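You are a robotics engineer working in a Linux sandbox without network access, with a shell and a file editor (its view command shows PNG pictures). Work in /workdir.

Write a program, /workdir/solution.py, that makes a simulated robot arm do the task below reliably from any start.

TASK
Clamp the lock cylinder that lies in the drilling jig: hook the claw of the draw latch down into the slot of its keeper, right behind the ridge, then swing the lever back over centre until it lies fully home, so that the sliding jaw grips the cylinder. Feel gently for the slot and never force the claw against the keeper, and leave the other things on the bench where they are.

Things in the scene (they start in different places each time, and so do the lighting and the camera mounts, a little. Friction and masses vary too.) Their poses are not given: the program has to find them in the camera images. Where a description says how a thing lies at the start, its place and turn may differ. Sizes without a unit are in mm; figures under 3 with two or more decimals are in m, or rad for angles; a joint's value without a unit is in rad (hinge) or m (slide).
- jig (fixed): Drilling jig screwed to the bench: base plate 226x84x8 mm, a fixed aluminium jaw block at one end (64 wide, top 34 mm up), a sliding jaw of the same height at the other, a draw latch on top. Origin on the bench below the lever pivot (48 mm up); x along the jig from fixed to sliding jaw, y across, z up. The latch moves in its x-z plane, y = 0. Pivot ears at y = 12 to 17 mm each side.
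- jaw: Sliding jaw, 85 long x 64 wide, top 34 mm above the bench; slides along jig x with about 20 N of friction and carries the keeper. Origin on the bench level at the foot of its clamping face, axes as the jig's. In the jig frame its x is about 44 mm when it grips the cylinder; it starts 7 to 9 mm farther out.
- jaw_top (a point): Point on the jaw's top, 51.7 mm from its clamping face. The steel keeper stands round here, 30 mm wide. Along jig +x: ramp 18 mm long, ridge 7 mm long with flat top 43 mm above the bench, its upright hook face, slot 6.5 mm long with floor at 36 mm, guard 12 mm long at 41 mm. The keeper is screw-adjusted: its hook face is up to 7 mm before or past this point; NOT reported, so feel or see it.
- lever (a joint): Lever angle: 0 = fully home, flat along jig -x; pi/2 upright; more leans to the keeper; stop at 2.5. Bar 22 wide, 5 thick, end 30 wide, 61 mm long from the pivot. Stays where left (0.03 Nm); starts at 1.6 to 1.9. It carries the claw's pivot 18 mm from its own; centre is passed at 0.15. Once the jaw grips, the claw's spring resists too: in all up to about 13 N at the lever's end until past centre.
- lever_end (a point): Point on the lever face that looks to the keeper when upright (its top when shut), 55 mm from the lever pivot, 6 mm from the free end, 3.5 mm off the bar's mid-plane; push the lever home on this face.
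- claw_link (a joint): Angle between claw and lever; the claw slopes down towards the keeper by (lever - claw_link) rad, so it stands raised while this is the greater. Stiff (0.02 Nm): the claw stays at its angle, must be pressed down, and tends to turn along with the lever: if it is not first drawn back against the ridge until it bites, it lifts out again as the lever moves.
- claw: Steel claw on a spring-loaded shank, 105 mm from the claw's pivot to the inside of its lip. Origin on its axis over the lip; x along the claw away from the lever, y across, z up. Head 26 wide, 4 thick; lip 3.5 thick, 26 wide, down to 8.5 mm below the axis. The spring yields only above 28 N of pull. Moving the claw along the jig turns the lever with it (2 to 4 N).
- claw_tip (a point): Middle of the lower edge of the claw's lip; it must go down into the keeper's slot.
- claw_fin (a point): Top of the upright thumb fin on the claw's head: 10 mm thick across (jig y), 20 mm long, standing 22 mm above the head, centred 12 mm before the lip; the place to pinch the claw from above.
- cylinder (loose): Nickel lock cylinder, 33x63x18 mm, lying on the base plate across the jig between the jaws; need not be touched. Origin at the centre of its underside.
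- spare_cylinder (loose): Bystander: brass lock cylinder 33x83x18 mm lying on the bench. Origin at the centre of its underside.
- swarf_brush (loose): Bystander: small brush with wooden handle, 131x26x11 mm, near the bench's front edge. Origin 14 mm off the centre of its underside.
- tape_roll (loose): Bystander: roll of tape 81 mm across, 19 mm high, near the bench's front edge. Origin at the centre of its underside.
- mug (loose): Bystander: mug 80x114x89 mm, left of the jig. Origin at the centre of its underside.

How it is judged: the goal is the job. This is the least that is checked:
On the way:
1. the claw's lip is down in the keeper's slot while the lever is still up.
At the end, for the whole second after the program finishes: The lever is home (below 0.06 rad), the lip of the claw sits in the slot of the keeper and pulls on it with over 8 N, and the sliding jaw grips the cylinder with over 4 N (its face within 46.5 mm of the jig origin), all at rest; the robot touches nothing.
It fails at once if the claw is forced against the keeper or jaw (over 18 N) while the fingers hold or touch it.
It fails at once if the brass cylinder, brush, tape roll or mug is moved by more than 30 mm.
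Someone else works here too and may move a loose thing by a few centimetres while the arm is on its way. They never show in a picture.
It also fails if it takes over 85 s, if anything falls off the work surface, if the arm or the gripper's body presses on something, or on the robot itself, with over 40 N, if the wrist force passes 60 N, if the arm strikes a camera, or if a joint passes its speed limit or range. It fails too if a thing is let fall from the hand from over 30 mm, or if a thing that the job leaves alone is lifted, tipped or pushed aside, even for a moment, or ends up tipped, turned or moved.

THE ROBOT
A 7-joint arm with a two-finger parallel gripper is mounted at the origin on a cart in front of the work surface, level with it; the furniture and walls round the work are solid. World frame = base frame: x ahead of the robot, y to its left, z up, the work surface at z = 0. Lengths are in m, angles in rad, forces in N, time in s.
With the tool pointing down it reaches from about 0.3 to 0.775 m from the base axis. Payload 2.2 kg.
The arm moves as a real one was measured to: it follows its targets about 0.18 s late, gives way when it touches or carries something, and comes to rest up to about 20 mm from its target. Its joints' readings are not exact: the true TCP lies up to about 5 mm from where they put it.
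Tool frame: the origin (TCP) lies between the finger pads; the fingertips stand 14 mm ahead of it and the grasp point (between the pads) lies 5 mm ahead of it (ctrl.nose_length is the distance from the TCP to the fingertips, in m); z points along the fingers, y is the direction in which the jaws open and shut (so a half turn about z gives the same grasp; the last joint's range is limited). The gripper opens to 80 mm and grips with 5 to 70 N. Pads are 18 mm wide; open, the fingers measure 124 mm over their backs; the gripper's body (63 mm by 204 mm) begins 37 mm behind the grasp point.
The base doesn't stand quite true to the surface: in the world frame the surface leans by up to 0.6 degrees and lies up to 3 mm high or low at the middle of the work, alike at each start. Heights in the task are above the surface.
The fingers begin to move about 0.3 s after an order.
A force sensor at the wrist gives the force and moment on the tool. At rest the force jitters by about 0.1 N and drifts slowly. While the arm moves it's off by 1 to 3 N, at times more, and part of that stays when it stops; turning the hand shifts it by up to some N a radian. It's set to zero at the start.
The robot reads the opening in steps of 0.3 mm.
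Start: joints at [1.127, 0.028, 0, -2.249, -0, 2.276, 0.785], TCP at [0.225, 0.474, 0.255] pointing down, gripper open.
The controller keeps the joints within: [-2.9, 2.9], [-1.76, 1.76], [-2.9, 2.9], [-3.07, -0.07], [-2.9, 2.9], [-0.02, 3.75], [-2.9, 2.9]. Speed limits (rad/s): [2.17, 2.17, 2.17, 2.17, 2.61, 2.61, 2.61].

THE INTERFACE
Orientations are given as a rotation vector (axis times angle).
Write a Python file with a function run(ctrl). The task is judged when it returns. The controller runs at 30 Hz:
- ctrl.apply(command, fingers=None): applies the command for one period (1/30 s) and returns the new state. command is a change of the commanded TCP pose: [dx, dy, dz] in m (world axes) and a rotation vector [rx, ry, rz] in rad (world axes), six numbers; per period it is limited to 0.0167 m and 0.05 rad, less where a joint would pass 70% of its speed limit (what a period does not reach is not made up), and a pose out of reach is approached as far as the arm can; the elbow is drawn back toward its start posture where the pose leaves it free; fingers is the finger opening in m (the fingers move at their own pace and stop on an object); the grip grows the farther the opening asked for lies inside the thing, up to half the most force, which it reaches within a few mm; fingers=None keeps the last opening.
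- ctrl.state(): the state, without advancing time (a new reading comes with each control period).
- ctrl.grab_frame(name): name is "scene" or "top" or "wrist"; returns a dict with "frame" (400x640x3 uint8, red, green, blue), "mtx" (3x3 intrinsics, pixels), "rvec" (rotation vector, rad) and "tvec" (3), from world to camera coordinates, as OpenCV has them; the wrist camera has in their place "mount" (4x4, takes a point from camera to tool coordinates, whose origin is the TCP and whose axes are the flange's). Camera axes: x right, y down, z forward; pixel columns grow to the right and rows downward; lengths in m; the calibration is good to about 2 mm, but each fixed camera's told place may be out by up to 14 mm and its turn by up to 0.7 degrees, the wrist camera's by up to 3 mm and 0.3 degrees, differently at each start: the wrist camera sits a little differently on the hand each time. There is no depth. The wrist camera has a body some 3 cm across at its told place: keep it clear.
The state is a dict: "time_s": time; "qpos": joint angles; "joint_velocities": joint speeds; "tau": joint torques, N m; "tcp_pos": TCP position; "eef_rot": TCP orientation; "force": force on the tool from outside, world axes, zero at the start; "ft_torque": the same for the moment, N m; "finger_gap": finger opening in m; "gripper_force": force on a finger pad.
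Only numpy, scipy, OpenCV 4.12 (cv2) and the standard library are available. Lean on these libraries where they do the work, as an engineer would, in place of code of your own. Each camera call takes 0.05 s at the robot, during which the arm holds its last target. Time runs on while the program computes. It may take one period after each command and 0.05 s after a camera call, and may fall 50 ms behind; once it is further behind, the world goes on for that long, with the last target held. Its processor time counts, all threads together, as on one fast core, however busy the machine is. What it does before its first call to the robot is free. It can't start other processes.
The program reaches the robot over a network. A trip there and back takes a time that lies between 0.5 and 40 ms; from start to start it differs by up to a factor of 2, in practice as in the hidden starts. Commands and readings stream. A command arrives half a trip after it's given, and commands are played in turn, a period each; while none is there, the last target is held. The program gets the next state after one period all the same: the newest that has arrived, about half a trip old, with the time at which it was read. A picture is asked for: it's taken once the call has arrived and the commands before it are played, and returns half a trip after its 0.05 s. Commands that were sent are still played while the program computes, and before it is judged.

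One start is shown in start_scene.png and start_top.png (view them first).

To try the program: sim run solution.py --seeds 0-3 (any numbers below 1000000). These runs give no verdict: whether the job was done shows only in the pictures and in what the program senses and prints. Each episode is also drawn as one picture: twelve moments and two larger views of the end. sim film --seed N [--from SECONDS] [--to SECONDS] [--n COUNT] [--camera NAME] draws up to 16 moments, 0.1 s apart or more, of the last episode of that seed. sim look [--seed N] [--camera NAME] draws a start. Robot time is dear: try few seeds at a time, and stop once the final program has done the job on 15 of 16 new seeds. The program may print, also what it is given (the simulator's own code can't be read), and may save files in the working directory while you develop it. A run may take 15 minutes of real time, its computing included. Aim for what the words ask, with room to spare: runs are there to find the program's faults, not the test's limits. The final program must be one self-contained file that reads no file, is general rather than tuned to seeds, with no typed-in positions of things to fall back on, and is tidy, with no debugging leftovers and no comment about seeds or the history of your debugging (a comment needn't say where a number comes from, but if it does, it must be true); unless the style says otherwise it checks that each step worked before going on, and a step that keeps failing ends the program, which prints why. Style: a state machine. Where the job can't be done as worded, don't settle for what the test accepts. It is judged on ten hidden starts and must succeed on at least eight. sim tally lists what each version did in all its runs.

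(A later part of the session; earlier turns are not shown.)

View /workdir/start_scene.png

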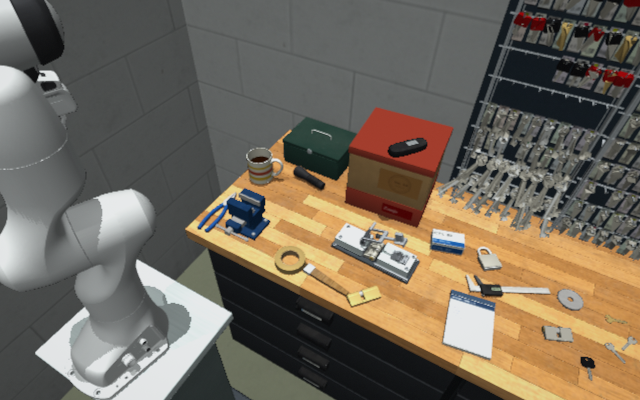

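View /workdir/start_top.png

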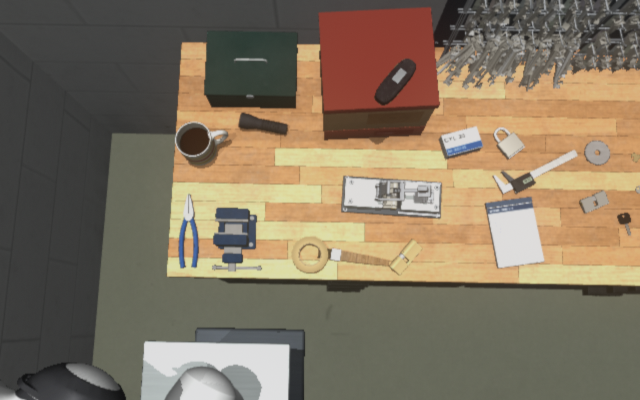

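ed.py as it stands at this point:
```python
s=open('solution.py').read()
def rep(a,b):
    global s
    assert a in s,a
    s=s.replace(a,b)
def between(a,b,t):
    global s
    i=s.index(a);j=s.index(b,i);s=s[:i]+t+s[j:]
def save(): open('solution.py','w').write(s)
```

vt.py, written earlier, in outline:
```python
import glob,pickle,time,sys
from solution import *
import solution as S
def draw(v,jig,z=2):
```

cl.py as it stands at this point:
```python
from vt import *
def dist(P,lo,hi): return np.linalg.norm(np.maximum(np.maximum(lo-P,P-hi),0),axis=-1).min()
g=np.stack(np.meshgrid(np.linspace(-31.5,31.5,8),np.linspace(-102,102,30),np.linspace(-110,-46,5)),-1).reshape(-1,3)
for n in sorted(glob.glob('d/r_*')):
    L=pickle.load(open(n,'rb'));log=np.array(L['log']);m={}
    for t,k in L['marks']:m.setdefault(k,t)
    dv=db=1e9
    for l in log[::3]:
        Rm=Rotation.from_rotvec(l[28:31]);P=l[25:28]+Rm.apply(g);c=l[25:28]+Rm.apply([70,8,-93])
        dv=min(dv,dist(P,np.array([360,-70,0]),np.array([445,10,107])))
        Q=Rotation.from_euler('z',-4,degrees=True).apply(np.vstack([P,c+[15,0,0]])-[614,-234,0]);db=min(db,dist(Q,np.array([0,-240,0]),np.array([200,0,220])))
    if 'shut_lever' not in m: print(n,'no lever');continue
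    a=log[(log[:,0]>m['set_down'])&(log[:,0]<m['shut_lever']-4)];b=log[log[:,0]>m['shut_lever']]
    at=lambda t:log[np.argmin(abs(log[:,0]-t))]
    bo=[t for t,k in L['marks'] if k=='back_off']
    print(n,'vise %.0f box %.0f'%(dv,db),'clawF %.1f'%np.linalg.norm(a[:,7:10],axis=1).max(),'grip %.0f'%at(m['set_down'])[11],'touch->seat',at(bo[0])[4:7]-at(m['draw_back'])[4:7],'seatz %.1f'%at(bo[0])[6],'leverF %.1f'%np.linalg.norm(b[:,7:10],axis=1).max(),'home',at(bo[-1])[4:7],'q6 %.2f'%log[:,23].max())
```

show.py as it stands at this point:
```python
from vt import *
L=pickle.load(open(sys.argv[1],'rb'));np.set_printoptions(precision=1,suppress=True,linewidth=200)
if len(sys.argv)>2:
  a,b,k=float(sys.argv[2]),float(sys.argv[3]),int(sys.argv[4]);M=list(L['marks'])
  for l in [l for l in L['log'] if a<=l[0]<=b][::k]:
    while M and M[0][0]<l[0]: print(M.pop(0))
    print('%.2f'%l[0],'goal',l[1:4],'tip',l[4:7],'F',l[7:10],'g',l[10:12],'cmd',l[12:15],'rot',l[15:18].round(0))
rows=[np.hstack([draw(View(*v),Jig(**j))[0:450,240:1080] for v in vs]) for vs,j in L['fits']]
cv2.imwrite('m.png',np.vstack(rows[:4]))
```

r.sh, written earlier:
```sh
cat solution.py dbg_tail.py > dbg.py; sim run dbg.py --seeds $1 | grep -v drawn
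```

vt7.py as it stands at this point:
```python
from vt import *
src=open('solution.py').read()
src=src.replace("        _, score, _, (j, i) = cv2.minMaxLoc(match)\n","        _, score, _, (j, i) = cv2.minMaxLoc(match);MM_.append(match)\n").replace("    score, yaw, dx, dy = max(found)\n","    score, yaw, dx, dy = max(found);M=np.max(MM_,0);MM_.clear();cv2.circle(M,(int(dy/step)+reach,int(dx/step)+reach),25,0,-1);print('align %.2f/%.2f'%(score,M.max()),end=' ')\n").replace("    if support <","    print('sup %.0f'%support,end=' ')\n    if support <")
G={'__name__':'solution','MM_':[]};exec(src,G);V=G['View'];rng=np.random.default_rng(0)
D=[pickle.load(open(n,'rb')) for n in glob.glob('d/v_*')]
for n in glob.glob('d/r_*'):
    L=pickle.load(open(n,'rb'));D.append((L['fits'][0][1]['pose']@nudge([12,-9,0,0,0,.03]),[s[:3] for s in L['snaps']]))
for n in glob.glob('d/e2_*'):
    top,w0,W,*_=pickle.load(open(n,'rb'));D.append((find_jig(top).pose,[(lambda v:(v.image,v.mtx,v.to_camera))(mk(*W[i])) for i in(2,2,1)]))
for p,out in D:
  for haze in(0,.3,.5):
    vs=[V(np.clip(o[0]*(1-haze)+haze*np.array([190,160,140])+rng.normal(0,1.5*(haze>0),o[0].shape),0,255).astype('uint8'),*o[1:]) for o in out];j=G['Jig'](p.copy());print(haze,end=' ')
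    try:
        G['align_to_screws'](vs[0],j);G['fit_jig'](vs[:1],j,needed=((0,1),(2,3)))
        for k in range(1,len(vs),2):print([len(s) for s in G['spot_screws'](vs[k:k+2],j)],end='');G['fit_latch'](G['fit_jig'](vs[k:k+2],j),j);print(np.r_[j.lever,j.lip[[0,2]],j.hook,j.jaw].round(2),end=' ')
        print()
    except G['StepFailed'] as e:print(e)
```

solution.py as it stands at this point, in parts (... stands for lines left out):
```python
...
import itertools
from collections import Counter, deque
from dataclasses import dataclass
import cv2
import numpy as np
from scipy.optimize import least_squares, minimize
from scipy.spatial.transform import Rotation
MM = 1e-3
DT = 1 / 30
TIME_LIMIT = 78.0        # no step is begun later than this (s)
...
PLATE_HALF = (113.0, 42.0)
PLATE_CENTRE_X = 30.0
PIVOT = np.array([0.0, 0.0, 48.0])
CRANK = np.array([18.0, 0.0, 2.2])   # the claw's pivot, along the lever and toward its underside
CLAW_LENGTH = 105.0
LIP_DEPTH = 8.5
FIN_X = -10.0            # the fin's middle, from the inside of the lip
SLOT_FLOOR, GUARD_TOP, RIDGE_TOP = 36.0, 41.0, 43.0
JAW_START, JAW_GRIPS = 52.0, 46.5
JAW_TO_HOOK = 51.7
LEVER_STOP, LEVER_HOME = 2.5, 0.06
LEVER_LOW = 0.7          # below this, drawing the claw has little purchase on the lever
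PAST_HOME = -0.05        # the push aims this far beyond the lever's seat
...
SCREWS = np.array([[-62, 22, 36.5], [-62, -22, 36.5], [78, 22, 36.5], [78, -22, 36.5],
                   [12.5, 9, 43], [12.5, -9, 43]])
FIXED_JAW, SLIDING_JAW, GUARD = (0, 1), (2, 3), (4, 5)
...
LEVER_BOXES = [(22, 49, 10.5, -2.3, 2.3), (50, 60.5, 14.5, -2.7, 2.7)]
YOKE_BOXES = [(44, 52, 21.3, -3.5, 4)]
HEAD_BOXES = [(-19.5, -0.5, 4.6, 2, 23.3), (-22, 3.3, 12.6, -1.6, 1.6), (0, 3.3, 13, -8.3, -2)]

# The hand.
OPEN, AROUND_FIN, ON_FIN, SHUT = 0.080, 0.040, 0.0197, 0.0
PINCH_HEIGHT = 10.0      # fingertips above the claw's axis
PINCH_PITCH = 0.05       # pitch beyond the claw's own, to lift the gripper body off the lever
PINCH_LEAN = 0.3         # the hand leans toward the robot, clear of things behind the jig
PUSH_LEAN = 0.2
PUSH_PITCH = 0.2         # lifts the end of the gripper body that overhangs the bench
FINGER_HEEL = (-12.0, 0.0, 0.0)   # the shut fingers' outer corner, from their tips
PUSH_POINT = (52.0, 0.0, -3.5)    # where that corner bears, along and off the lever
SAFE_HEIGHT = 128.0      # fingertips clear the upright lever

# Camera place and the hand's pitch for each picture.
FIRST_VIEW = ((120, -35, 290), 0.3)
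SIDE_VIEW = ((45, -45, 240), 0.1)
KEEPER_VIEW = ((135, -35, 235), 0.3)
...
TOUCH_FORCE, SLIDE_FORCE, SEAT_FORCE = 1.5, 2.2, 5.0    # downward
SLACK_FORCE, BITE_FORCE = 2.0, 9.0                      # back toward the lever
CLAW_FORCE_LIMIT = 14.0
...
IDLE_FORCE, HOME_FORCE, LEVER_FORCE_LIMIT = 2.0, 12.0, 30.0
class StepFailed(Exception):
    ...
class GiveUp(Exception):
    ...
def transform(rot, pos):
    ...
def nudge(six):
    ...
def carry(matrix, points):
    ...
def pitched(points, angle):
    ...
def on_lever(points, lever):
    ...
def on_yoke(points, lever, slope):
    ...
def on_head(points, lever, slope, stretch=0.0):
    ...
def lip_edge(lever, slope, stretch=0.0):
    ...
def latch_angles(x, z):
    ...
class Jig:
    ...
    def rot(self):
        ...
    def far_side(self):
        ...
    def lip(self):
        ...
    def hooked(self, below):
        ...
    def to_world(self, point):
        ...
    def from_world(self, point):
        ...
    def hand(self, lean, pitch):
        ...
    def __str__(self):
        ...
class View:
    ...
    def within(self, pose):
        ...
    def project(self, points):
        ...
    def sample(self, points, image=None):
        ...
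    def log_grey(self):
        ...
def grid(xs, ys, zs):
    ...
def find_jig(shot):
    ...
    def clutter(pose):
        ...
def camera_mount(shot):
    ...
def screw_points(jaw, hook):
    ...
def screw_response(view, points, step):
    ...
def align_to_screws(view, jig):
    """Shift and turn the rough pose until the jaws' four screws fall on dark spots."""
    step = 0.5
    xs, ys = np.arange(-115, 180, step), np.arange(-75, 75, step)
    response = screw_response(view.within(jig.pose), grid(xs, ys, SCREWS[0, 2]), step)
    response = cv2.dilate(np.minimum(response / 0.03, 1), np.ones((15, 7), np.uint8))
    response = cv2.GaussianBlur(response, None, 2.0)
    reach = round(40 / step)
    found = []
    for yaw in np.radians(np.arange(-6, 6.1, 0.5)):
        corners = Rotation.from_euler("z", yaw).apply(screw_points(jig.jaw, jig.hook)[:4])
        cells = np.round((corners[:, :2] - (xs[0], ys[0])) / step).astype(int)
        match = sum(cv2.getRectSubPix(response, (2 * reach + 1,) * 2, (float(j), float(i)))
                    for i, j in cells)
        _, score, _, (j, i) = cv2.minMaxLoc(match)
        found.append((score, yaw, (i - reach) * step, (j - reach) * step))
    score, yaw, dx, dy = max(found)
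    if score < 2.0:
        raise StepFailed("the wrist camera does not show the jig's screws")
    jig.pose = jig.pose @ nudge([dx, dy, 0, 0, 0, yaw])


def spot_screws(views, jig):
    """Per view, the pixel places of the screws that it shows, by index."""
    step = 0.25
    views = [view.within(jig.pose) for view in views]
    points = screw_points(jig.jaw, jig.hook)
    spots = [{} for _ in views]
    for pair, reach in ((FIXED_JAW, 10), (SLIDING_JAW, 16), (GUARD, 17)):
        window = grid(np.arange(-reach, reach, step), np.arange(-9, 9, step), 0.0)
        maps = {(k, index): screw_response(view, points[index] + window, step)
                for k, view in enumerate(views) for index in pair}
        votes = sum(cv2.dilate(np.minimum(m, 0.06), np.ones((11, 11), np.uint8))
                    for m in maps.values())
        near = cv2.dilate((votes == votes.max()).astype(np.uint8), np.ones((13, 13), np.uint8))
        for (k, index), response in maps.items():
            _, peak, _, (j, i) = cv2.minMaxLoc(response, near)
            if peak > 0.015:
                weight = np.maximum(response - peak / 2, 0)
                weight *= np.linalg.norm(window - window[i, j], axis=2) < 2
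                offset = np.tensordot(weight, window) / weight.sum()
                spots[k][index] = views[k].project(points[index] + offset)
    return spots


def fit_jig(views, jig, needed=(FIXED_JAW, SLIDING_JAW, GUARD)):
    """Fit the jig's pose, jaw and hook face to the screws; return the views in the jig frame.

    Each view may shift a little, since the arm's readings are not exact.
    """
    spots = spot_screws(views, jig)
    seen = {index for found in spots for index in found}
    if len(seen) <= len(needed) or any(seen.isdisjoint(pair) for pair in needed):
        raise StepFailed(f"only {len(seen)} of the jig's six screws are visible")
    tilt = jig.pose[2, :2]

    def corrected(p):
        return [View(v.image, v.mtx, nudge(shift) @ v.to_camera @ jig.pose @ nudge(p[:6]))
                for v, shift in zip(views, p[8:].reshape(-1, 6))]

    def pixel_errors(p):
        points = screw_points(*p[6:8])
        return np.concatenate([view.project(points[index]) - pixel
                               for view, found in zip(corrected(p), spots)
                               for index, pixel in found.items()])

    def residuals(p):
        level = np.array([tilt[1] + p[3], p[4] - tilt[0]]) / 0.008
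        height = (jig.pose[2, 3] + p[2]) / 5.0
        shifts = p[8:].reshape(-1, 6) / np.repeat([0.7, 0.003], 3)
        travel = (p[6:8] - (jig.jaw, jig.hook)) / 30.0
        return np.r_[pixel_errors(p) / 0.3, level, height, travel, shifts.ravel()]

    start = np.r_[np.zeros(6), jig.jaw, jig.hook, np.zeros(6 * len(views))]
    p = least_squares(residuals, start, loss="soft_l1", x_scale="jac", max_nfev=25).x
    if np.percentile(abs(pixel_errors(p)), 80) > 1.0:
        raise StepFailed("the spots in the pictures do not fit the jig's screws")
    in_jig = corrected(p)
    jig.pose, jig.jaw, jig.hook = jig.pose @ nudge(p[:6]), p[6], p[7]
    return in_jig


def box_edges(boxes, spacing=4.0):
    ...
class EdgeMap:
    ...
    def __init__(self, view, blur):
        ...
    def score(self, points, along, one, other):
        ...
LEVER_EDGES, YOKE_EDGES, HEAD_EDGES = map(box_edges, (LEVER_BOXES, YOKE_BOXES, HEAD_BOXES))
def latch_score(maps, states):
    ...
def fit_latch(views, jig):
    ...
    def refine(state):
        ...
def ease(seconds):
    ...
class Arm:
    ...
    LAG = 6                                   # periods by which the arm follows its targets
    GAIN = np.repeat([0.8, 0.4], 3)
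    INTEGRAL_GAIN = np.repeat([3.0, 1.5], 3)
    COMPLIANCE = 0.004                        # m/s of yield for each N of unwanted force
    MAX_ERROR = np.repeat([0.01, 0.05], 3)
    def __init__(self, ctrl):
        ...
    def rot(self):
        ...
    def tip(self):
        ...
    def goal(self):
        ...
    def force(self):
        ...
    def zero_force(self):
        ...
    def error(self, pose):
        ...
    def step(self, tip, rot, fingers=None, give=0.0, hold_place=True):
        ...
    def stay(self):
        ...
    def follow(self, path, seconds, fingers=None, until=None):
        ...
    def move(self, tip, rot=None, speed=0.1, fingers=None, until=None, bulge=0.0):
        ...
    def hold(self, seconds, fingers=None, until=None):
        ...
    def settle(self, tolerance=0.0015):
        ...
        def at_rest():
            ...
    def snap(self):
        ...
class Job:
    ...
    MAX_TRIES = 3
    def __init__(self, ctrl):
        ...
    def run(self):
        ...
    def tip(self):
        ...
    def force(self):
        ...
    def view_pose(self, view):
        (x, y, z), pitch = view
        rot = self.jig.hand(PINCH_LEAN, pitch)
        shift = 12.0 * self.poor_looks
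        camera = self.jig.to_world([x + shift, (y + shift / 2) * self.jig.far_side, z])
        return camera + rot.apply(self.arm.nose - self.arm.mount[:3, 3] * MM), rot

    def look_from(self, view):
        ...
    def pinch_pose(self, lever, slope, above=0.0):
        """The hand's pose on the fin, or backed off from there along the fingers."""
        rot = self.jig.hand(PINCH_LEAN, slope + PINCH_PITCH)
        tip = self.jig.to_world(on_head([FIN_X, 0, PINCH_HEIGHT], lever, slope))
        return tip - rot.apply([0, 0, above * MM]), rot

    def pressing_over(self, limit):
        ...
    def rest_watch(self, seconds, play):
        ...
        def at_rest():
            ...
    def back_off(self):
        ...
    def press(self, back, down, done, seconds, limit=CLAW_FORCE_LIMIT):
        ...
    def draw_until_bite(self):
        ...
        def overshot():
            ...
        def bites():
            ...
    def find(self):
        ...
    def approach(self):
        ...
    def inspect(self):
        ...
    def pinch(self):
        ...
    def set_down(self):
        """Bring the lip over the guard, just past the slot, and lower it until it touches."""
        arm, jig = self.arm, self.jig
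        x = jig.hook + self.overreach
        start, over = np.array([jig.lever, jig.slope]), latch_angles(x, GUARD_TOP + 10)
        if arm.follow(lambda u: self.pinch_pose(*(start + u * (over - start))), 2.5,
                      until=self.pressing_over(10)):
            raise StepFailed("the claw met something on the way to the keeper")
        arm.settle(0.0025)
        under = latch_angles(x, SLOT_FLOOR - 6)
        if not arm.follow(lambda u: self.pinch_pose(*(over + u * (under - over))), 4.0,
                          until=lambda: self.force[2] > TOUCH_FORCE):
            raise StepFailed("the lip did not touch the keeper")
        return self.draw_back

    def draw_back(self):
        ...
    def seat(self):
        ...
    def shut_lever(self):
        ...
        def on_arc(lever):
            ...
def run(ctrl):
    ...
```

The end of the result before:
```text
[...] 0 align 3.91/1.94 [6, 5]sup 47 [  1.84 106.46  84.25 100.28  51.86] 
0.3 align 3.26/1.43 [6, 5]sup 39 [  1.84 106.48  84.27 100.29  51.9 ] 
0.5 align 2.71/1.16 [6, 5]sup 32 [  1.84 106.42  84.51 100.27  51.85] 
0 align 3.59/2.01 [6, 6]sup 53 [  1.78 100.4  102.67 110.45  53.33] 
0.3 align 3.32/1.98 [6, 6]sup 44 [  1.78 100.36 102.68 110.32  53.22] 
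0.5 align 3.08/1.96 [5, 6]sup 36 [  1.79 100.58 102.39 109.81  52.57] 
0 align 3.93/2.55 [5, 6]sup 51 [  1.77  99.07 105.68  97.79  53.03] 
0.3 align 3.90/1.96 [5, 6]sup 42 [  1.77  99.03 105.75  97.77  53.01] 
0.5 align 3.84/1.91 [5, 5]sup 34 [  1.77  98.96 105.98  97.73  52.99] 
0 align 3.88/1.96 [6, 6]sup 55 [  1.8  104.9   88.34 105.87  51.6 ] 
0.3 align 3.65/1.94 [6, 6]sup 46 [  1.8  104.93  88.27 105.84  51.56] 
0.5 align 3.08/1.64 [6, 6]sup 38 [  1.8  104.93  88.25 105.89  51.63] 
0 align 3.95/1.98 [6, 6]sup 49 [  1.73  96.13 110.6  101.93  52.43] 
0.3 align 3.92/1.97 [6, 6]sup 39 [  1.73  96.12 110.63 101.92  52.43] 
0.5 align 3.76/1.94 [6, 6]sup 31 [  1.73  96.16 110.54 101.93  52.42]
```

```bash
cd /workdir; python3 - <<'E'
from ed import *
rep("    if score < 2.0:\n","    if score < 1.5:\n")
rep("""        for (k, index), response in maps.items():
""","""        clearest = max(m[near > 0].max() for m in maps.values())
        for (k, index), response in maps.items():
""")
rep("if peak > 0.015:","if peak > max(0.015, clearest / 4):")
rep("""    p = least_squares(residuals, start, loss="soft_l1", x_scale="jac", max_nfev=25).x
""","""    p = least_squares(residuals, start, loss="soft_l1", x_scale="jac", max_nfev=25).x
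    p = least_squares(residuals, p, loss="cauchy", x_scale="jac", max_nfev=10).x
""")
save()
E
sed -i 's/for haze in(0,.3,.5)/for haze in(0,.4)/' vt7.py; OMP_NUM_THREADS=1 python3 vt7.py; python3 - <<'E'
from vt import *
p,out=pickle.load(open(glob.glob('d/v_*')[0],'rb'));j=Jig(p);v=View(*out[0]);align_to_screws(v,j);fit_jig([v],j,needed=(FIXED_JAW,SLIDING_JAW));print(j.jaw,j.hook,j.pose[:3,3]);vs=[View(*o) for o in out[1:]];sp=spot_screws(vs,j);w=fit_jig(vs,j);fit_latch(w,j);print(j,j.pose[:3,3])
for v,s in zip(w,sp):print({i:(v.project(screw_points(j.jaw,j.hook)[i])-q).round(2) for i,q in s.items()})
cv2.imwrite('m.png',np.hstack([draw(v,j)[:500,200:1100] for v in w]))
E
```

View /workdir/m.png

```text
0 align 3.35/2.05 [4, 4]sup 36 [  1.71  92.34 117.45 112.97  54.87] 
0.4 align 2.41/1.50 [3, 4]sup 27 [  1.73  92.68 117.32 112.28  54.3 ] 
0 align 3.94/2.22 [6, 4]sup 52 [  1.86 103.05  98.87  97.24  51.55] [5, 5]sup 49 [ 1.5  98.15 38.2  97.48 51.75] [6, 6]sup 47 [-0.01 89.34 38.13 89.34 43.71] 
0.4 align 3.89/2.07 [6, 4]sup 40 [  1.86 103.15  98.8   97.36  51.68] [5, 5]sup 39 [ 1.5  98.16 38.22 97.52 51.81] [6, 6]sup 37 [-0.01 89.36 38.   89.37 43.71] 
0 align 3.97/2.04 [5, 5]sup 49 [  1.75 104.54  86.18 100.74  51.59] [5, 5]sup 45 [  1.67 101.58  38.57 100.88  51.66] [6, 6]sup 45 [-0.01 93.22 38.2  93.48 44.25] 
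0.4 align 3.93/2.00 [5, 5]sup 38 [  1.75 104.54  86.15 100.73  51.59] [5, 5]sup 35 [  1.67 101.4   38.75 100.85  51.64] [6, 6]sup 36 [-0.01 93.19 38.18 93.46 44.24] 
0 align 3.91/1.94 [6, 5]sup 47 [  1.85 106.51  84.27 100.32  51.91] 
0.4 align 2.96/1.25 [6, 5]sup 35 [  1.85 106.46  84.47 100.24  51.85] 
0 align 3.59/2.01 [5, 6]sup 53 [  1.78 100.55 102.16 109.39  52.13] 
0.4 align 3.16/1.98 [5, 5]sup 39 [  1.78 100.53 102.07 109.21  51.95] 
0 align 3.93/2.55 [5, 5]sup 50 [  1.77  98.99 105.81  97.72  52.96] 
0.4 align 3.87/1.95 [5, 5]sup 38 [  1.77  98.97 105.93  97.79  53.05] 
0 align 3.88/1.96 [6, 6]sup 53 [  1.8  104.89  88.11 105.8   51.5 ] 
0.4 align 3.49/1.86 [6, 6]sup 40 [  1.8  104.91  88.01 105.76  51.46] 
0 align 3.95/1.98 [6, 6]sup 47 [  1.72  96.13 110.5  101.82  52.31] 
0.4 align 3.90/1.96 [6, 6]sup 35 [  1.73  96.21 110.41 101.86  52.36] 
53.87051832909085 112.10934271895523 [ 459.71 -251.87   -0.94]
lever 1.71 rad, lip at x 92.3 z 117.4, hook face 113.0, jaw 54.9 [ 460.59 -250.89    0.12]
{1: array([-0.01,  0.01]), 2: array([ 0.28, -0.14]), 3: array([-0.83, -0.03]), 5: array([-0.04,  0.16])}
{0: array([-0.02,  0.05]), 1: array([ 0.03, -0.02]), 3: array([-0.07, -0.05]), 5: array([0.05, 0.04])}
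```

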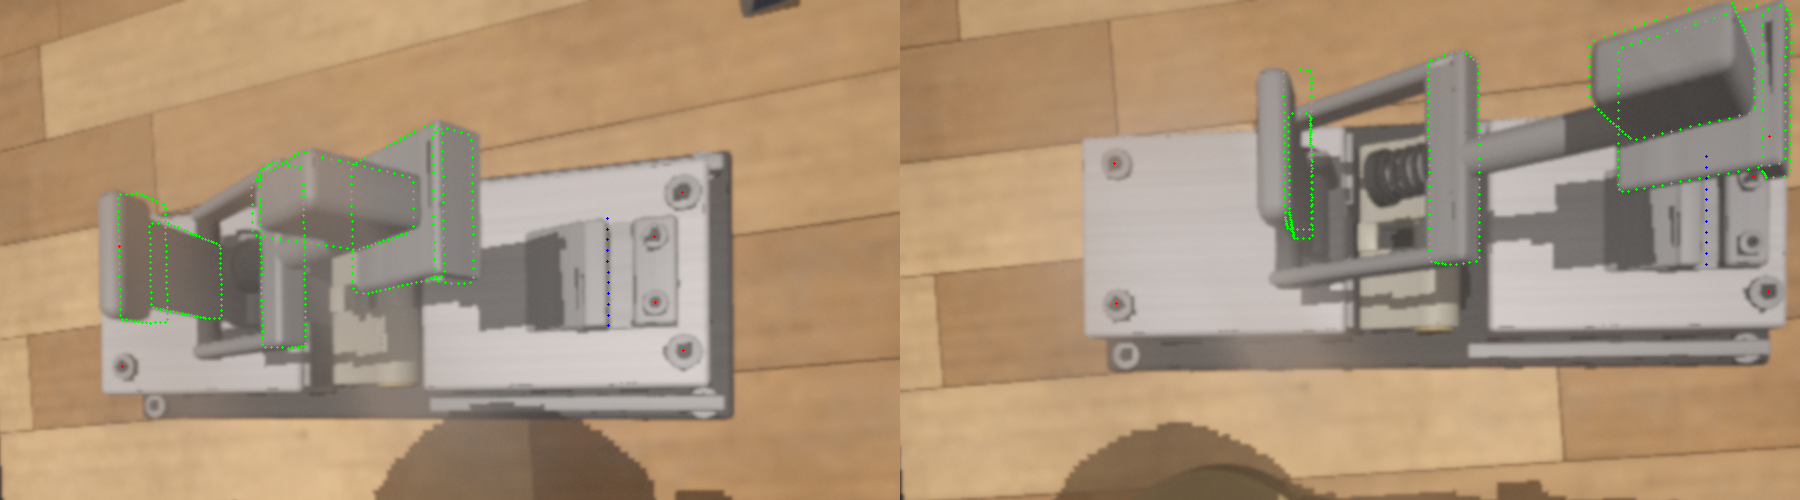

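```bash
cd /workdir; python3 - <<'E'
from ed import *
rep("    tilt = jig.pose[2, :2]\n","""    tilt = jig.pose[2, :2]
    # Until the latch is handled the jaw is where it starts, which fixes the pictures' scale.
    jaw, jaw_doubt = (JAW_START, 0.6) if np.isnan(jig.lever) else (jig.jaw, 30.0)
""")
rep("travel = (p[6:8] - (jig.jaw, jig.hook)) / 30.0","travel = (p[6:8] - (jaw, jig.hook)) / (jaw_doubt, 30.0)")
save()
E
OMP_NUM_THREADS=1 python3 vt7.py | cut -c1-90; rm d/r_*; sh r.sh 2000; python3 cl.py; python3 show.py d/r_*
```

View /workdir/m.png

```text
0 align 3.35/2.05 [4, 4]sup 35 [  1.69  92.58 116.36 112.64  54.51] 
0.4 align 2.41/1.50 [3, 4]sup 26 [  1.65  92.69 114.72 111.75  53.74] 
0 align 3.94/2.22 [6, 4]sup 53 [  1.87 103.23  98.67  97.52  51.84] [5, 5]sup 49 [ 1.5  98
0.4 align 3.89/2.07 [6, 4]sup 40 [  1.87 103.23  98.78  97.55  51.88] [5, 5]sup 39 [ 1.5  
0 align 3.97/2.04 [5, 5]sup 49 [  1.76 104.62  86.27 101.01  51.88] [5, 5]sup 45 [  1.67 1
0.4 align 3.93/2.00 [5, 5]sup 38 [  1.76 104.59  86.31 101.    51.87] [5, 5]sup 35 [  1.67
0 align 3.91/1.94 [6, 5]sup 46 [  1.85 106.53  84.28 100.37  51.96] 
0.4 align 2.96/1.25 [6, 5]sup 35 [  1.85 106.5   84.51 100.33  51.95] 
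0 align 3.59/2.01 [5, 6]sup 53 [  1.78 100.53 102.23 109.31  52.04] 
0.4 align 3.16/1.98 [5, 5]sup 39 [  1.78 100.53 102.1  109.24  51.99] 
0 align 3.93/2.55 [5, 5]sup 49 [  1.76  98.85 105.8   97.28  52.49] 
0.4 align 3.87/1.95 [5, 5]sup 37 [  1.76  98.84 105.89  97.33  52.56] 
0 align 3.88/1.96 [6, 6]sup 56 [  1.8  104.99  88.31 106.12  51.83] 
0.4 align 3.49/1.86 [6, 6]sup 43 [  1.8  105.    88.24 106.09  51.81] 
0 align 3.95/1.98 [6, 6]sup 45 [  1.72  96.07 110.43 101.63  52.11] 
0.4 align 3.90/1.96 [6, 6]sup 33 [  1.72  96.2  110.22 101.64  52.13] 
seed 2000: ran (72.51 s, 2.1 s of it while the program computed)
  peaks (forces smoothed over 0.04 s; joint_speed as a share of its limit): {'wrist_N': 13.65, 'joint_speed': 0.7}
  printed:
      support 0.0 slope -0.587 stretch 0.0 [ 459.8 -252.5    0.7] [  0.33   0.98 -94.99]
    9.4 s: lever 1.59 rad, lip at x 90.3 z 117.2, hook face 110.2, jaw 52.2
    set_down: the claw met something on the way to the keeper
      support 0.0 slope -0.166 stretch 0.0 [ 460.8 -251.2   -0.3] [ -0.09   0.42 -95.19]
    25.6 s: lever 2.10 rad, lip at x 112.1 z 73.6, hook face 112.0, jaw 54.2
      support 0.0 slope 0.159 stretch 0.5 [ 460.1 -251.3    0.2] [ -0.72   1.04 -95.18]
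    51.5 s: lever 2.23 rad, lip at x 112.0 z 38.5, hook face 111.9, jaw 53.7
      support 0.0 slope 0.000 stretch 15.2 [ 460.6 -252.2    1.5] [ -0.44  -0.21 -95.26]
    70.8 s: lever -0.00 rad, lip at x 102.2 z 37.2, hook face 102.7, jaw 44.5
    DONE
    /workdir/d/r_460_250.pkl find@0.1 approach@0.1 inspect@5.2 pinch@9.4 set_down@18.0 back_off@19.5 inspect@21.8 pinch@25.6 set_down@32.5 draw_back@37.8 seat@41.0 back_off@44.9 inspect@48.1 shut_lever@51.5 back_off@65.1 inspect@67.1
1 run
d/r_460_250.pkl vise 43 box 84 clawF 10.5 grip 12 touch->seat [-16.18  -1.47  36.53] seatz 98.3 leverF 13.4 home [-41.1    0.77  53.22] q6 3.29
```

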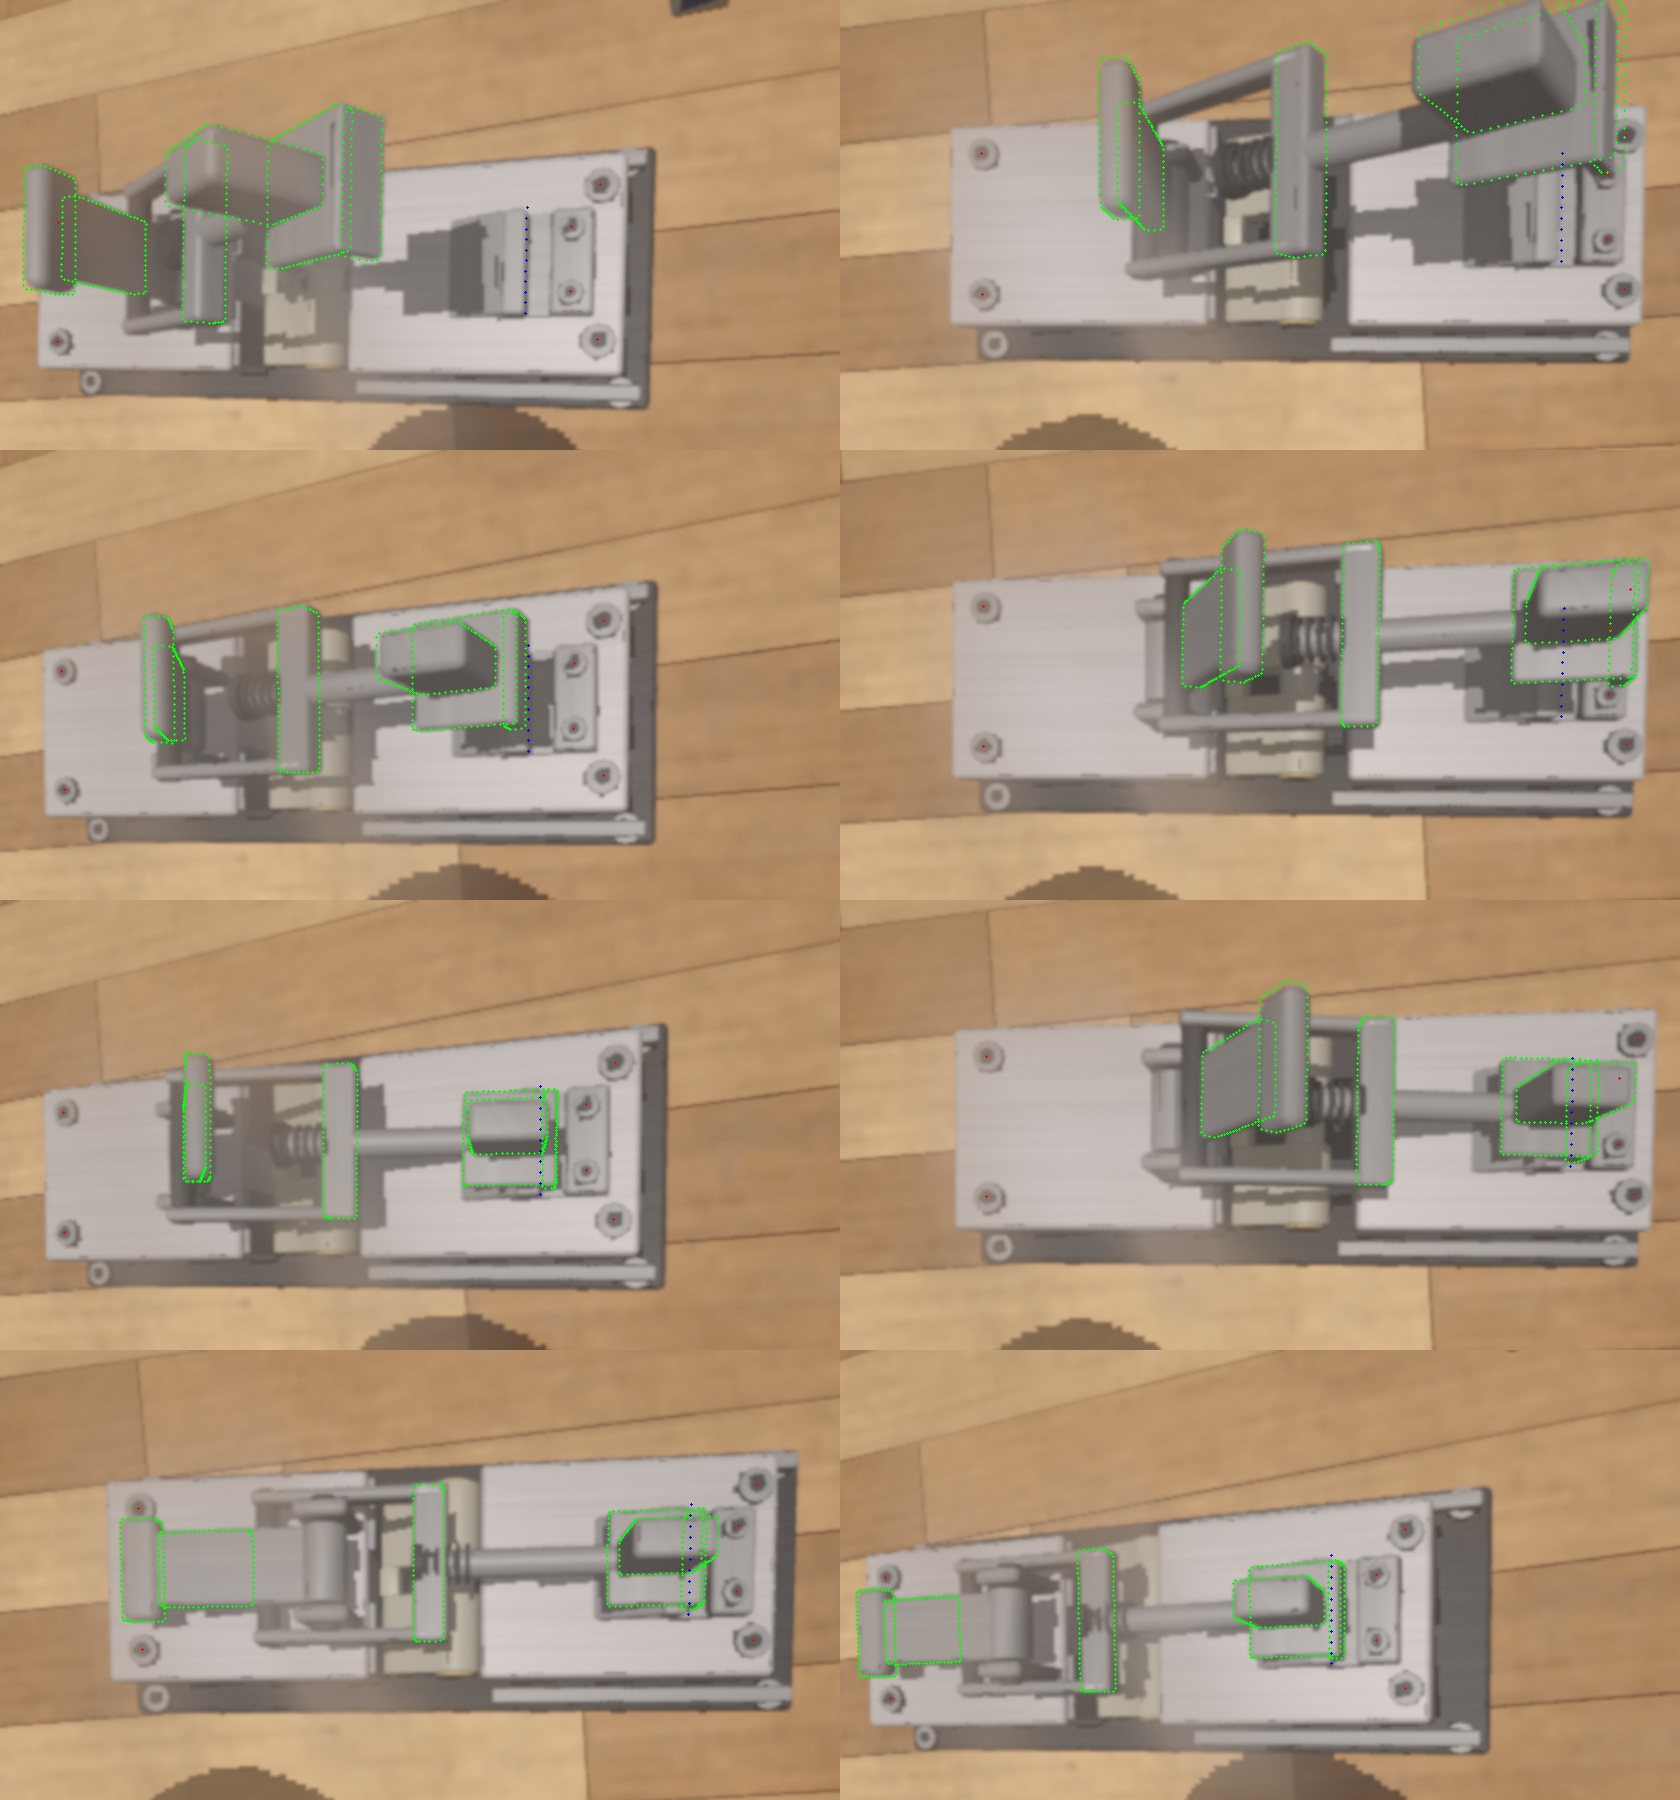

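```bash
cd /workdir; python3 - <<'E'
from vt import *
np.set_printoptions(precision=1,linewidth=200,suppress=True)
log=np.array(pickle.load(open(glob.glob('d/r_*')[0],'rb'))['log'])
for l in log[(log[:,0]>9.5)&(log[:,0]<20.5)][::5]:print('%.1f'%l[0],l[1:4],l[4:7]-l[1:4],l[7:10],l[11].round(),l[15:18].round(),(l[18:25]*57.3).round())
E
```

```text
9.9 [ 25.3 -85.3 132.2] [-2.5 -2.9  1.3] [0.  0.6 0. ] 0.0 [ 3.  1. -5.] [ -34.    2.   -1. -150.   43.  160.  -24.]
10.1 [ 26.2 -82.8 133. ] [-3.3 -5.3  0.5] [-0.1  0.6 -0.1] 0.0 [-17.   3.  -5.] [ -34.    2.   -1. -150.   43.  160.  -24.]
10.2 [ 28.2 -77.4 134.9] [-2.5 -9.5  0.2] [ 0.  -0.1 -0.6] 0.0 [-46.   6.  -3.] [ -34.    2.   -1. -150.   41.  161.  -23.]
10.4 [ 31.1 -69.7 137.6] [ -1.4 -11.5   1.5] [-0.3  0.2  0.1] 0.0 [-68.   8.  -1.] [ -34.    2.   -1. -150.   38.  163.  -20.]
10.6 [ 34.6 -60.4 140.9] [ -1.4 -10.9   1.9] [0.1 0.5 0.6] 0.0 [-81.   8.  -1.] [ -33.    3.   -0. -150.   32.  167.  -15.]
10.7 [ 38.4 -50.3 144.4] [-3.9 -9.3 -0.1] [-0.2  0.1 -0.4] 0.0 [-87.   3.  -4.] [ -32.    4.   -2. -151.   20.  172.   -4.]
10.9 [ 42.2 -40.1 148. ] [ -6.2 -10.7  -2.8] [0.  0.5 0.1] 0.0 [-102.    1.   -3.] [ -26.    5.   -8. -151.    3.  175.   10.]
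11.1 [ 45.9 -30.4 151.4] [ -9.  -17.2  -5.1] [0.1 0.4 0.4] 0.0 [-125.    2.   -2.] [ -18.    6.  -19. -151.  -14.  177.   25.]
11.2 [ 49.  -22.  154.4] [-12.  -21.3  -5.5] [0.8 0.1 0. ] 0.0 [-138.    5.   -0.] [  -7.    7.  -31. -150.  -31.  178.   41.]
11.4 [ 51.4 -15.6 156.7] [-10.1 -17.4  -3.8] [ 0.1  1.  -0.2] 0.0 [-127.    8.    5.] [   4.    9.  -43. -147.  -45.  178.   54.]
11.6 [ 52.8 -11.9 158. ] [-4.4 -9.8 -2.7] [0.5 0.6 0. ] 0.0 [-95.   3.   8.] [  11.   12.  -50. -144.  -51.  178.   61.]
11.7 [ 53.1 -11.2 158.2] [-0.3 -1.6 -1.7] [ 0.7  1.1 -0.2] 0.0 [-48.  -4.   8.] [  17.   15.  -56. -142.  -55.  178.   66.]
11.9 [ 53.1 -11.2 158.2] [-0.3  1.5 -1.6] [-0.1  0.6 -0. ] 0.0 [-18.  -6.   5.] [  21.   17.  -60. -141.  -57.  179.   70.]
12.1 [ 53.1 -11.2 158.2] [ 0.9  1.2 -0.7] [0.  0.2 0.2] 0.0 [-9. -6.  4.] [  23.   18.  -61. -141.  -58.  179.   70.]
12.2 [ 53.1 -11.2 158.2] [3.2 0.8 1.3] [0.6 0.5 0.3] 0.0 [-7. -1.  6.] [  23.   18.  -62. -141.  -58.  180.   70.]
12.4 [ 53.1 -11.2 158.2] [2.4 1.9 2.5] [0.4 0.4 0.5] 0.0 [-3.  1.  2.] [  24.   18.  -63. -141.  -58.  180.   70.]
12.6 [ 53.1 -11.2 158.2] [0.4 2.5 1.3] [0.6 0.8 0.4] 0.0 [ 1. -1. -4.] [  25.   19.  -63. -141.  -58.  180.   70.]
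12.7 [ 53.1 -11.2 158.2] [ 0.8  0.9 -0.3] [0.4 0.6 0.1] 0.0 [ 4. -4. -5.] [  25.   20.  -64. -142.  -58.  181.   70.]
12.9 [ 53.1 -11.2 158.2] [1.7 0.  0.1] [0.9 0.4 0.1] 0.0 [ 4. -3. -3.] [  26.   20.  -65. -142.  -58.  181.   70.]
13.1 [ 53.1 -11.2 158.2] [0.4 1.  0.7] [ 0.7  0.5 -0. ] 0.0 [2. 3. 3.] [  26.   20.  -65. -142.  -57.  181.   70.]
13.2 [ 53.1 -11.2 158.2] [-1.3  1.1  0.1] [0.4 0.5 0.3] 0.0 [-2.  6. 10.] [  27.   20.  -65. -142.  -56.  181.   70.]
13.4 [ 53.1 -11.2 158.2] [-0.3  0.3 -0.6] [0.5 0.6 0.1] 0.0 [-3.  7. 13.] [  27.   20.  -65. -142.  -55.  181.   70.]
13.6 [ 53.1 -11.2 158.2] [ 0.9  0.1 -0.1] [0.8 0.4 0.3] 0.0 [-2.  5. 11.] [  27.   20.  -66. -142.  -54.  181.   69.]
13.7 [ 53.2 -11.2 158.1] [-0.3  0.4  0.5] [-0.2 -0.  -0.2] 0.0 [-2.  5.  8.] [  28.   20.  -66. -143.  -53.  182.   67.]
13.9 [ 53.8 -10.8 156.9] [-1.8  0.   1. ] [-0.4 -0.   0. ] 0.0 [-3.  4.  6.] [  28.   21.  -66. -143.  -52.  182.   66.]
14.1 [ 55.2 -10.  154.7] [-1.7 -1.   2.3] [-0.  0. -0.] 0.0 [-3.  3.  5.] [  28.   21.  -66. -143.  -50.  182.   65.]
14.2 [ 56.9  -8.9 151.7] [-1.6 -1.8  4.6] [-0.4  0.3  0.1] 0.0 [-1.  3.  5.] [  28.   22.  -66. -143.  -48.  183.   63.]
14.4 [ 59.1  -7.6 148.1] [-3.  -1.9  5.8] [0.2 0.1 0.3] 0.0 [1. 3. 4.] [  28.   23.  -66. -143.  -46.  184.   62.]
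14.6 [ 61.4  -6.2 144.2] [-5.2 -2.4  4.1] [-0.5  0.3 -0.1] 0.0 [-2.  1.  3.] [  27.   24.  -64. -143.  -44.  184.   60.]
14.7 [ 63.8  -4.7 140.2] [-4.2 -4.6  2.4] [-0.2 -0.  -0.3] 0.0 [-5. -1.  4.] [  26.   25.  -63. -143.  -41.  185.   58.]
14.9 [ 66.1  -3.4 136.3] [-3.4 -5.8  2.5] [-0.1 -0.1  0.1] 0.0 [-8. -2.  4.] [  24.   25.  -62. -143.  -39.  186.   56.]
15.1 [ 68.2  -2.1 132.8] [-3.6 -3.7  3.6] [-0.1  0.3 -0.1] 0.0 [-8. -0.  3.] [  23.   26.  -60. -143.  -37.  186.   54.]
15.2 [ 69.9  -1.1 130. ] [-3.2 -1.8  3.1] [-0.2  0.4  0.2] 0.0 [-6.  0.  2.] [  22.   27.  -59. -142.  -34.  187.   53.]
15.4 [ 71.1  -0.3 127.9] [-1.6 -1.8  1.1] [-0.4  0.1 -0.2] 0.0 [-4. -1.  2.] [  21.   28.  -58. -142.  -32.  188.   51.]
15.6 [ 71.7  -0.  127. ] [-0.3 -1.3 -0.3] [-0.2 -0.1  0.1] 0.0 [-2. -2.  2.] [  20.   28.  -57. -142.  -30.  188.   49.]
15.7 [ 71.7   0.  127. ] [-0.2  0.3 -0.4] [-0.1 -0.1 -0.3] 0.0 [-1. -1.  1.] [  20.   29.  -56. -142.  -28.  188.   48.]
15.9 [ 71.7   0.  127. ] [0.4 1.4 0.2] [-0.4  0.3  0.3] 0.0 [-0. -1.  0.] [  20.   29.  -56. -142.  -26.  188.   46.]
16.1 [ 71.7   0.  127. ] [1.6 2.1 0.7] [-0.3 -0.  -0. ] 0.0 [ 2. -0.  0.] [  20.   29.  -56. -142.  -25.  188.   44.]
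16.2 [ 71.7   0.  127. ] [2.2 2.8 0.7] [-0.1  0.3 -0.2] 0.0 [ 4.  0. -0.] [  20.   29.  -56. -142.  -23.  188.   43.]
16.4 [ 71.7   0.  127. ] [2.3 2.3 0.1] [-0.1  0.3 -0.1] 0.0 [ 4.  0. -0.] [  20.   29.  -55. -142.  -21.  188.   42.]
16.6 [ 71.7   0.  127. ] [ 2.4  0.8 -0.6] [-0.3  0.1 -0.1] 0.0 [ 3. -0.  0.] [  20.   29.  -55. -142.  -20.  188.   40.]
16.7 [ 71.7   0.  127. ] [ 1.6  0.8 -0.5] [ 0.1 -0.1  0. ] 0.0 [ 4. -0.  0.] [  21.   29.  -55. -143.  -18.  188.   39.]
16.9 [ 71.7   0.  127. ] [ 0.5  1.4 -0.4] [-0.1  0.3  0. ] 0.0 [ 4.  0. -1.] [  21.   29.  -55. -143.  -16.  188.   38.]
17.1 [ 71.7   0.  127. ] [ 1.   0.6 -0.7] [-0.2  0.2 -0.2] 0.0 [ 4. -1. -0.] [  21.   29.  -55. -143.  -15.  188.   36.]
17.2 [ 71.7   0.  127. ] [ 1.4  0.1 -0.7] [-0.1  0.  -0. ] 0.0 [ 4. -2.  1.] [  21.   29.  -54. -143.  -14.  189.   35.]
17.4 [ 71.7   0.  127. ] [ 0.8  0.6 -0.6] [-0.1 -0.1 -0.1] 0.0 [ 4. -2.  0.] [  21.   29.  -54. -143.  -12.  189.   34.]
17.6 [ 71.7   0.  127. ] [-2.5  0.3 -2.7] [-1.2 -0.1 -1.2] 0.0 [ 1. -4. -2.] [  21.   29.  -54. -143.  -11.  189.   33.]
17.7 [ 71.7   0.  127. ] [-2.3  0.2 -2.6] [-2.   0.8 -3. ] 13.0 [ 1. -4. -3.] [  21.   29.  -54. -143.  -10.  189.   32.]
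17.9 [ 71.7   0.  127. ] [-2.2  0.2 -2.6] [-2.6  0.7 -3.2] 12.0 [ 2. -5. -3.] [  21.   29.  -54. -143.   -9.  189.   31.]
18.1 [ 71.9   0.  126.8] [-2.3  0.3 -2.3] [-2.9  0.8 -3.6] 12.0 [ 5. -5. -3.] [  21.   29.  -53. -143.   -8.  189.   30.]
18.2 [ 73.2   0.  125.6] [-3.4  0.3 -1. ] [-2.4  0.7 -3.4] 13.0 [22. -7. -3.] [  21.   29.  -53. -143.   -7.  189.   30.]
18.4 [ 75.5   0.  123.3] [-4.5 -0.5 -0. ] [-1.6  2.7 -1.5] 12.0 [42. -7. -2.] [  20.   28.  -52. -143.   -6.  189.   29.]
18.6 [ 78.6   0.  120.2] [-5.2 -0.4  0.7] [-1.9  2.6 -2. ] 12.0 [54.  0. -3.] [  15.   27.  -48. -143.   -6.  189.   27.]
18.7 [ 82.1   0.  116.2] [-5.2 -0.5  0.8] [-2.5  2.7 -1.8] 12.0 [59.  4. -1.] [   8.   25.  -42. -142.   -6.  188.   25.]
18.9 [ 85.8   0.  111.5] [-5.5 -0.6  1.5] [-2.6  2.6 -2.4] 13.0 [60. -1. -1.] [  -1.   23.  -34. -141.   -6.  186.   23.]
19.1 [ 89.5   0.  106.2] [-5.7 -0.7  2.2] [-2.9  2.9 -3.8] 14.0 [61. -4. -3.] [ -13.   21.  -23. -140.   -5.  183.   20.]
19.2 [ 92.9   0.  100.5] [-5.7 -0.7  2.9] [-3.6  3.3 -4.4] 14.0 [60. -5. -3.] [ -25.   21.  -12. -139.   -2.  181.   15.]
19.4 [96.   0.  94.6] [-6.5 -1.2  5.1] [-3.9  3.5 -6.2] 20.0 [58. -7. -4.] [ -35.   21.   -2. -137.    2.  178.    9.]
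19.6 [98.1  0.  89.9] [-7.2 -1.8  7.7] [-4.3  4.8 -8.3] 26.0 [ 46.  -8. -10.] [ -43.   21.    6. -136.    6.  175.    4.]
19.7 [93.2 -1.6 93. ] [ 0.5  0.2 -1. ] [-3.5  3.9 -7.7] 23.0 [-5. -2. -8.] [ -48.   22.   11. -135.   10.  173.    0.]
19.9 [94.7 -0.8 89.2] [ 0.1  0.2 -0.1] [-2.3  1.3 -4.9] 21.0 [-17.  -1.  -6.] [ -49.   23.   12. -134.   10.  172.   -0.]
20.1 [94.7 -0.6 89. ] [-0.  0. -0.] [-0.8  0.4 -4.2] 21.0 [-17.  -1.  -6.] [ -49.   23.   12. -134.   10.  172.   -0.]
20.2 [94.7 -0.5 88.9] [ 0.1  0.2 -0.4] [-0.8 -0.  -3.3] 20.0 [-15.  -0.  -6.] [ -49.   23.   12. -134.   10.  173.   -0.]
20.4 [94.7 -0.5 88.9] [ 0.3  0.4 -1. ] [-1.  -0.5 -2.4] 19.0 [-12.  -0.  -7.] [ -49.   23.   11. -134.   10.  173.   -0.]
```

```bash
cd /workdir; python3 - <<'E'
from ed import *
between("PINCH_LEAN = 0.3","PUSH_LEAN = 0.2",'''# The hand leans toward the robot to keep clear of things at the back of the bench. For the
# pinch it leans less at short reach (m), where it would line up with the forearm.
PINCH_REACH, PINCH_LEAN = (0.46, 0.54), (0.0, 0.3)
VIEW_LEAN = 0.3
''')
rep("self.jig.hand(PINCH_LEAN, pitch)","self.jig.hand(VIEW_LEAN, pitch)")
rep("        rot = self.jig.hand(PINCH_LEAN, slope + PINCH_PITCH)\n","""        reach = self.jig.to_world([CLAW_LENGTH + FIN_X, 0, 0])[0]
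        rot = self.jig.hand(np.interp(reach, PINCH_REACH, PINCH_LEAN), slope + PINCH_PITCH)
""")
rep("""(over - start))), 2.5,
                      until=self.pressing_over(10)):""","""(over - start))),
                      1.5 + 3.2 * abs(over[1] - start[1]), until=self.pressing_over(12)):""")
save()
E
rm d/r_*; sh r.sh 2000,22,4,7; python3 cl.py
```

```text
seed 2000: ran (58.47 s, 1.76 s of it while the program computed)
  peaks (forces smoothed over 0.04 s; joint_speed as a share of its limit): {'wrist_N': 13.91, 'joint_speed': 0.68}
  printed:
      support 0.0 slope -0.587 stretch 0.0 [ 459.8 -252.5    0.7] [  0.33   0.98 -94.99]
    9.4 s: lever 1.59 rad, lip at x 90.3 z 117.2, hook face 110.2, jaw 52.2
      support 0.0 slope 0.153 stretch 0.9 [ 460.2 -251.4    0.1] [ -0.59   0.95 -95.19]
    37.6 s: lever 2.19 rad, lip at x 112.0 z 39.4, hook face 111.8, jaw 53.7
      support 0.0 slope 0.021 stretch 15.8 [ 460.4 -252.5    2. ] [ -0.88  -0.54 -95.36]
    56.7 s: lever -0.01 rad, lip at x 102.6 z 34.7, hook face 102.6, jaw 44.1
    DONE
    /workdir/d/r_460_250.pkl find@0.1 approach@0.1 inspect@5.2 pinch@9.4 set_down@17.0 draw_back@23.5 seat@27.6 back_off@30.6 inspect@33.9 shut_lever@37.6 back_off@51.0 inspect@53.1
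seed 22: ran (54.32 s, 1.78 s of it while the program computed)
  peaks (forces smoothed over 0.04 s; joint_speed as a share of its limit): {'wrist_N': 13.9, 'joint_speed': 0.7}
  printed:
      support 0.0 slope -0.537 stretch 0.0 [ 463.1 -238.2    0.4] [  -0.3     0.16 -106.54]
    8.9 s: lever 1.64 rad, lip at x 93.5 z 112.5, hook face 101.5, jaw 52.1
      support 0.0 slope 0.185 stretch 0.0 [ 463.5 -237.8    0.1] [  -0.41   -0.01 -106.59]
    35.3 s: lever 1.73 rad, lip at x 102.3 z 38.5, hook face 102.0, jaw 52.4
      support 0.0 slope -0.008 stretch 6.1 [ 463.1 -238.     0.6] [  -0.4     0.27 -106.56]
    52.6 s: lever -0.00 rad, lip at x 93.2 z 38.1, hook face 93.4, jaw 44.0
    DONE
    /workdir/d/r_460_240.pkl find@0.1 approach@0.1 inspect@5.5 pinch@8.9 set_down@16.5 draw_back@22.8 seat@25.9 back_off@28.6 inspect@31.6 shut_lever@35.3 back_off@46.9 inspect@49.0
seed 4: ran (54.85 s, 1.7 s of it while the program computed)
  peaks (forces smoothed over 0.04 s; joint_speed as a share of its limit): {'wrist_N': 13.93, 'joint_speed': 0.28}
  printed:
      support 0.0 slope -0.295 stretch 0.0 [ 509.8 -251.5   -2.5] [ -0.91   0.64 -73.35]
    9.5 s: lever 1.81 rad, lip at x 105.1 z 88.4, hook face 106.3, jaw 52.1
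      support 0.0 slope 0.183 stretch 0.0 [ 509.8 -251.7   -2.2] [ -1.03   0.84 -73.37]
    35.5 s: lever 1.96 rad, lip at x 106.6 z 38.0, hook face 106.0, jaw 51.8
      support 0.0 slope -0.005 stretch 11.5 [ 509.9 -251.7   -2.1] [ -0.99   0.77 -73.32]
    53.1 s: lever -0.01 rad, lip at x 98.5 z 37.8, hook face 98.6, jaw 44.2
    DONE
    /workdir/d/r_510_250.pkl find@0.1 approach@0.1 inspect@6.0 pinch@9.5 set_down@16.5 draw_back@21.9 seat@25.0 back_off@27.7 inspect@31.1 shut_lever@35.5 back_off@47.8 inspect@49.6
seed 7: ran (54.95 s, 1.83 s of it while the program computed)
  peaks (forces smoothed over 0.04 s; joint_speed as a share of its limit): {'wrist_N': 13.83, 'joint_speed': 0.39}
  printed:
      support 0.0 slope -0.256 stretch 0.0 [ 538.6 -193.1    0.9] [  -0.56    0.23 -101.99]
    8.6 s: lever 1.85 rad, lip at x 106.5 z 84.3, hook face 100.5, jaw 52.0
      support 0.0 slope 0.186 stretch 0.3 [ 539.  -192.8    0.8] [  -0.34   -0.02 -101.97]
    34.9 s: lever 1.66 rad, lip at x 101.2 z 38.3, hook face 100.8, jaw 52.1
      support 0.0 slope -0.015 stretch 6.0 [ 538.9 -192.8    0.9] [  -0.48    0.19 -101.98]
    53.2 s: lever -0.01 rad, lip at x 93.1 z 38.8, hook face 93.4, jaw 44.6
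    DONE
    /workdir/d/r_540_190.pkl find@0.1 approach@0.1 inspect@5.0 pinch@8.6 set_down@15.3 draw_back@20.8 seat@22.9 back_off@26.9 inspect@30.4 shut_lever@34.9 back_off@47.6 inspect@49.7
4 run
d/r_460_240.pkl vise 32 box 78 clawF 8.8 grip 16 touch->seat [-4.48 -0.17 -4.98] seatz 55.2 leverF 13.6 home [-40.27  -0.43  53.69] q6 2.97
d/r_460_250.pkl vise 43 box 73 clawF 12.4 grip 13 touch->seat [-5.6  -0.26 -3.12] seatz 57.4 leverF 13.8 home [-40.96  -0.06  53.26] q6 2.89
d/r_510_250.pkl vise 60 box 18 clawF 8.6 grip 14 touch->seat [-4.38 -0.34 -4.97] seatz 55.4 leverF 13.9 home [-40.33   0.34  55.36] q6 3.00
d/r_540_190.pkl vise 72 box 16 clawF 9.0 grip 13 touch->seat [-3.56 -0.15 -4.77] seatz 55.7 leverF 13.5 home [-40.75  -1.39  52.38] q6 2.93
```

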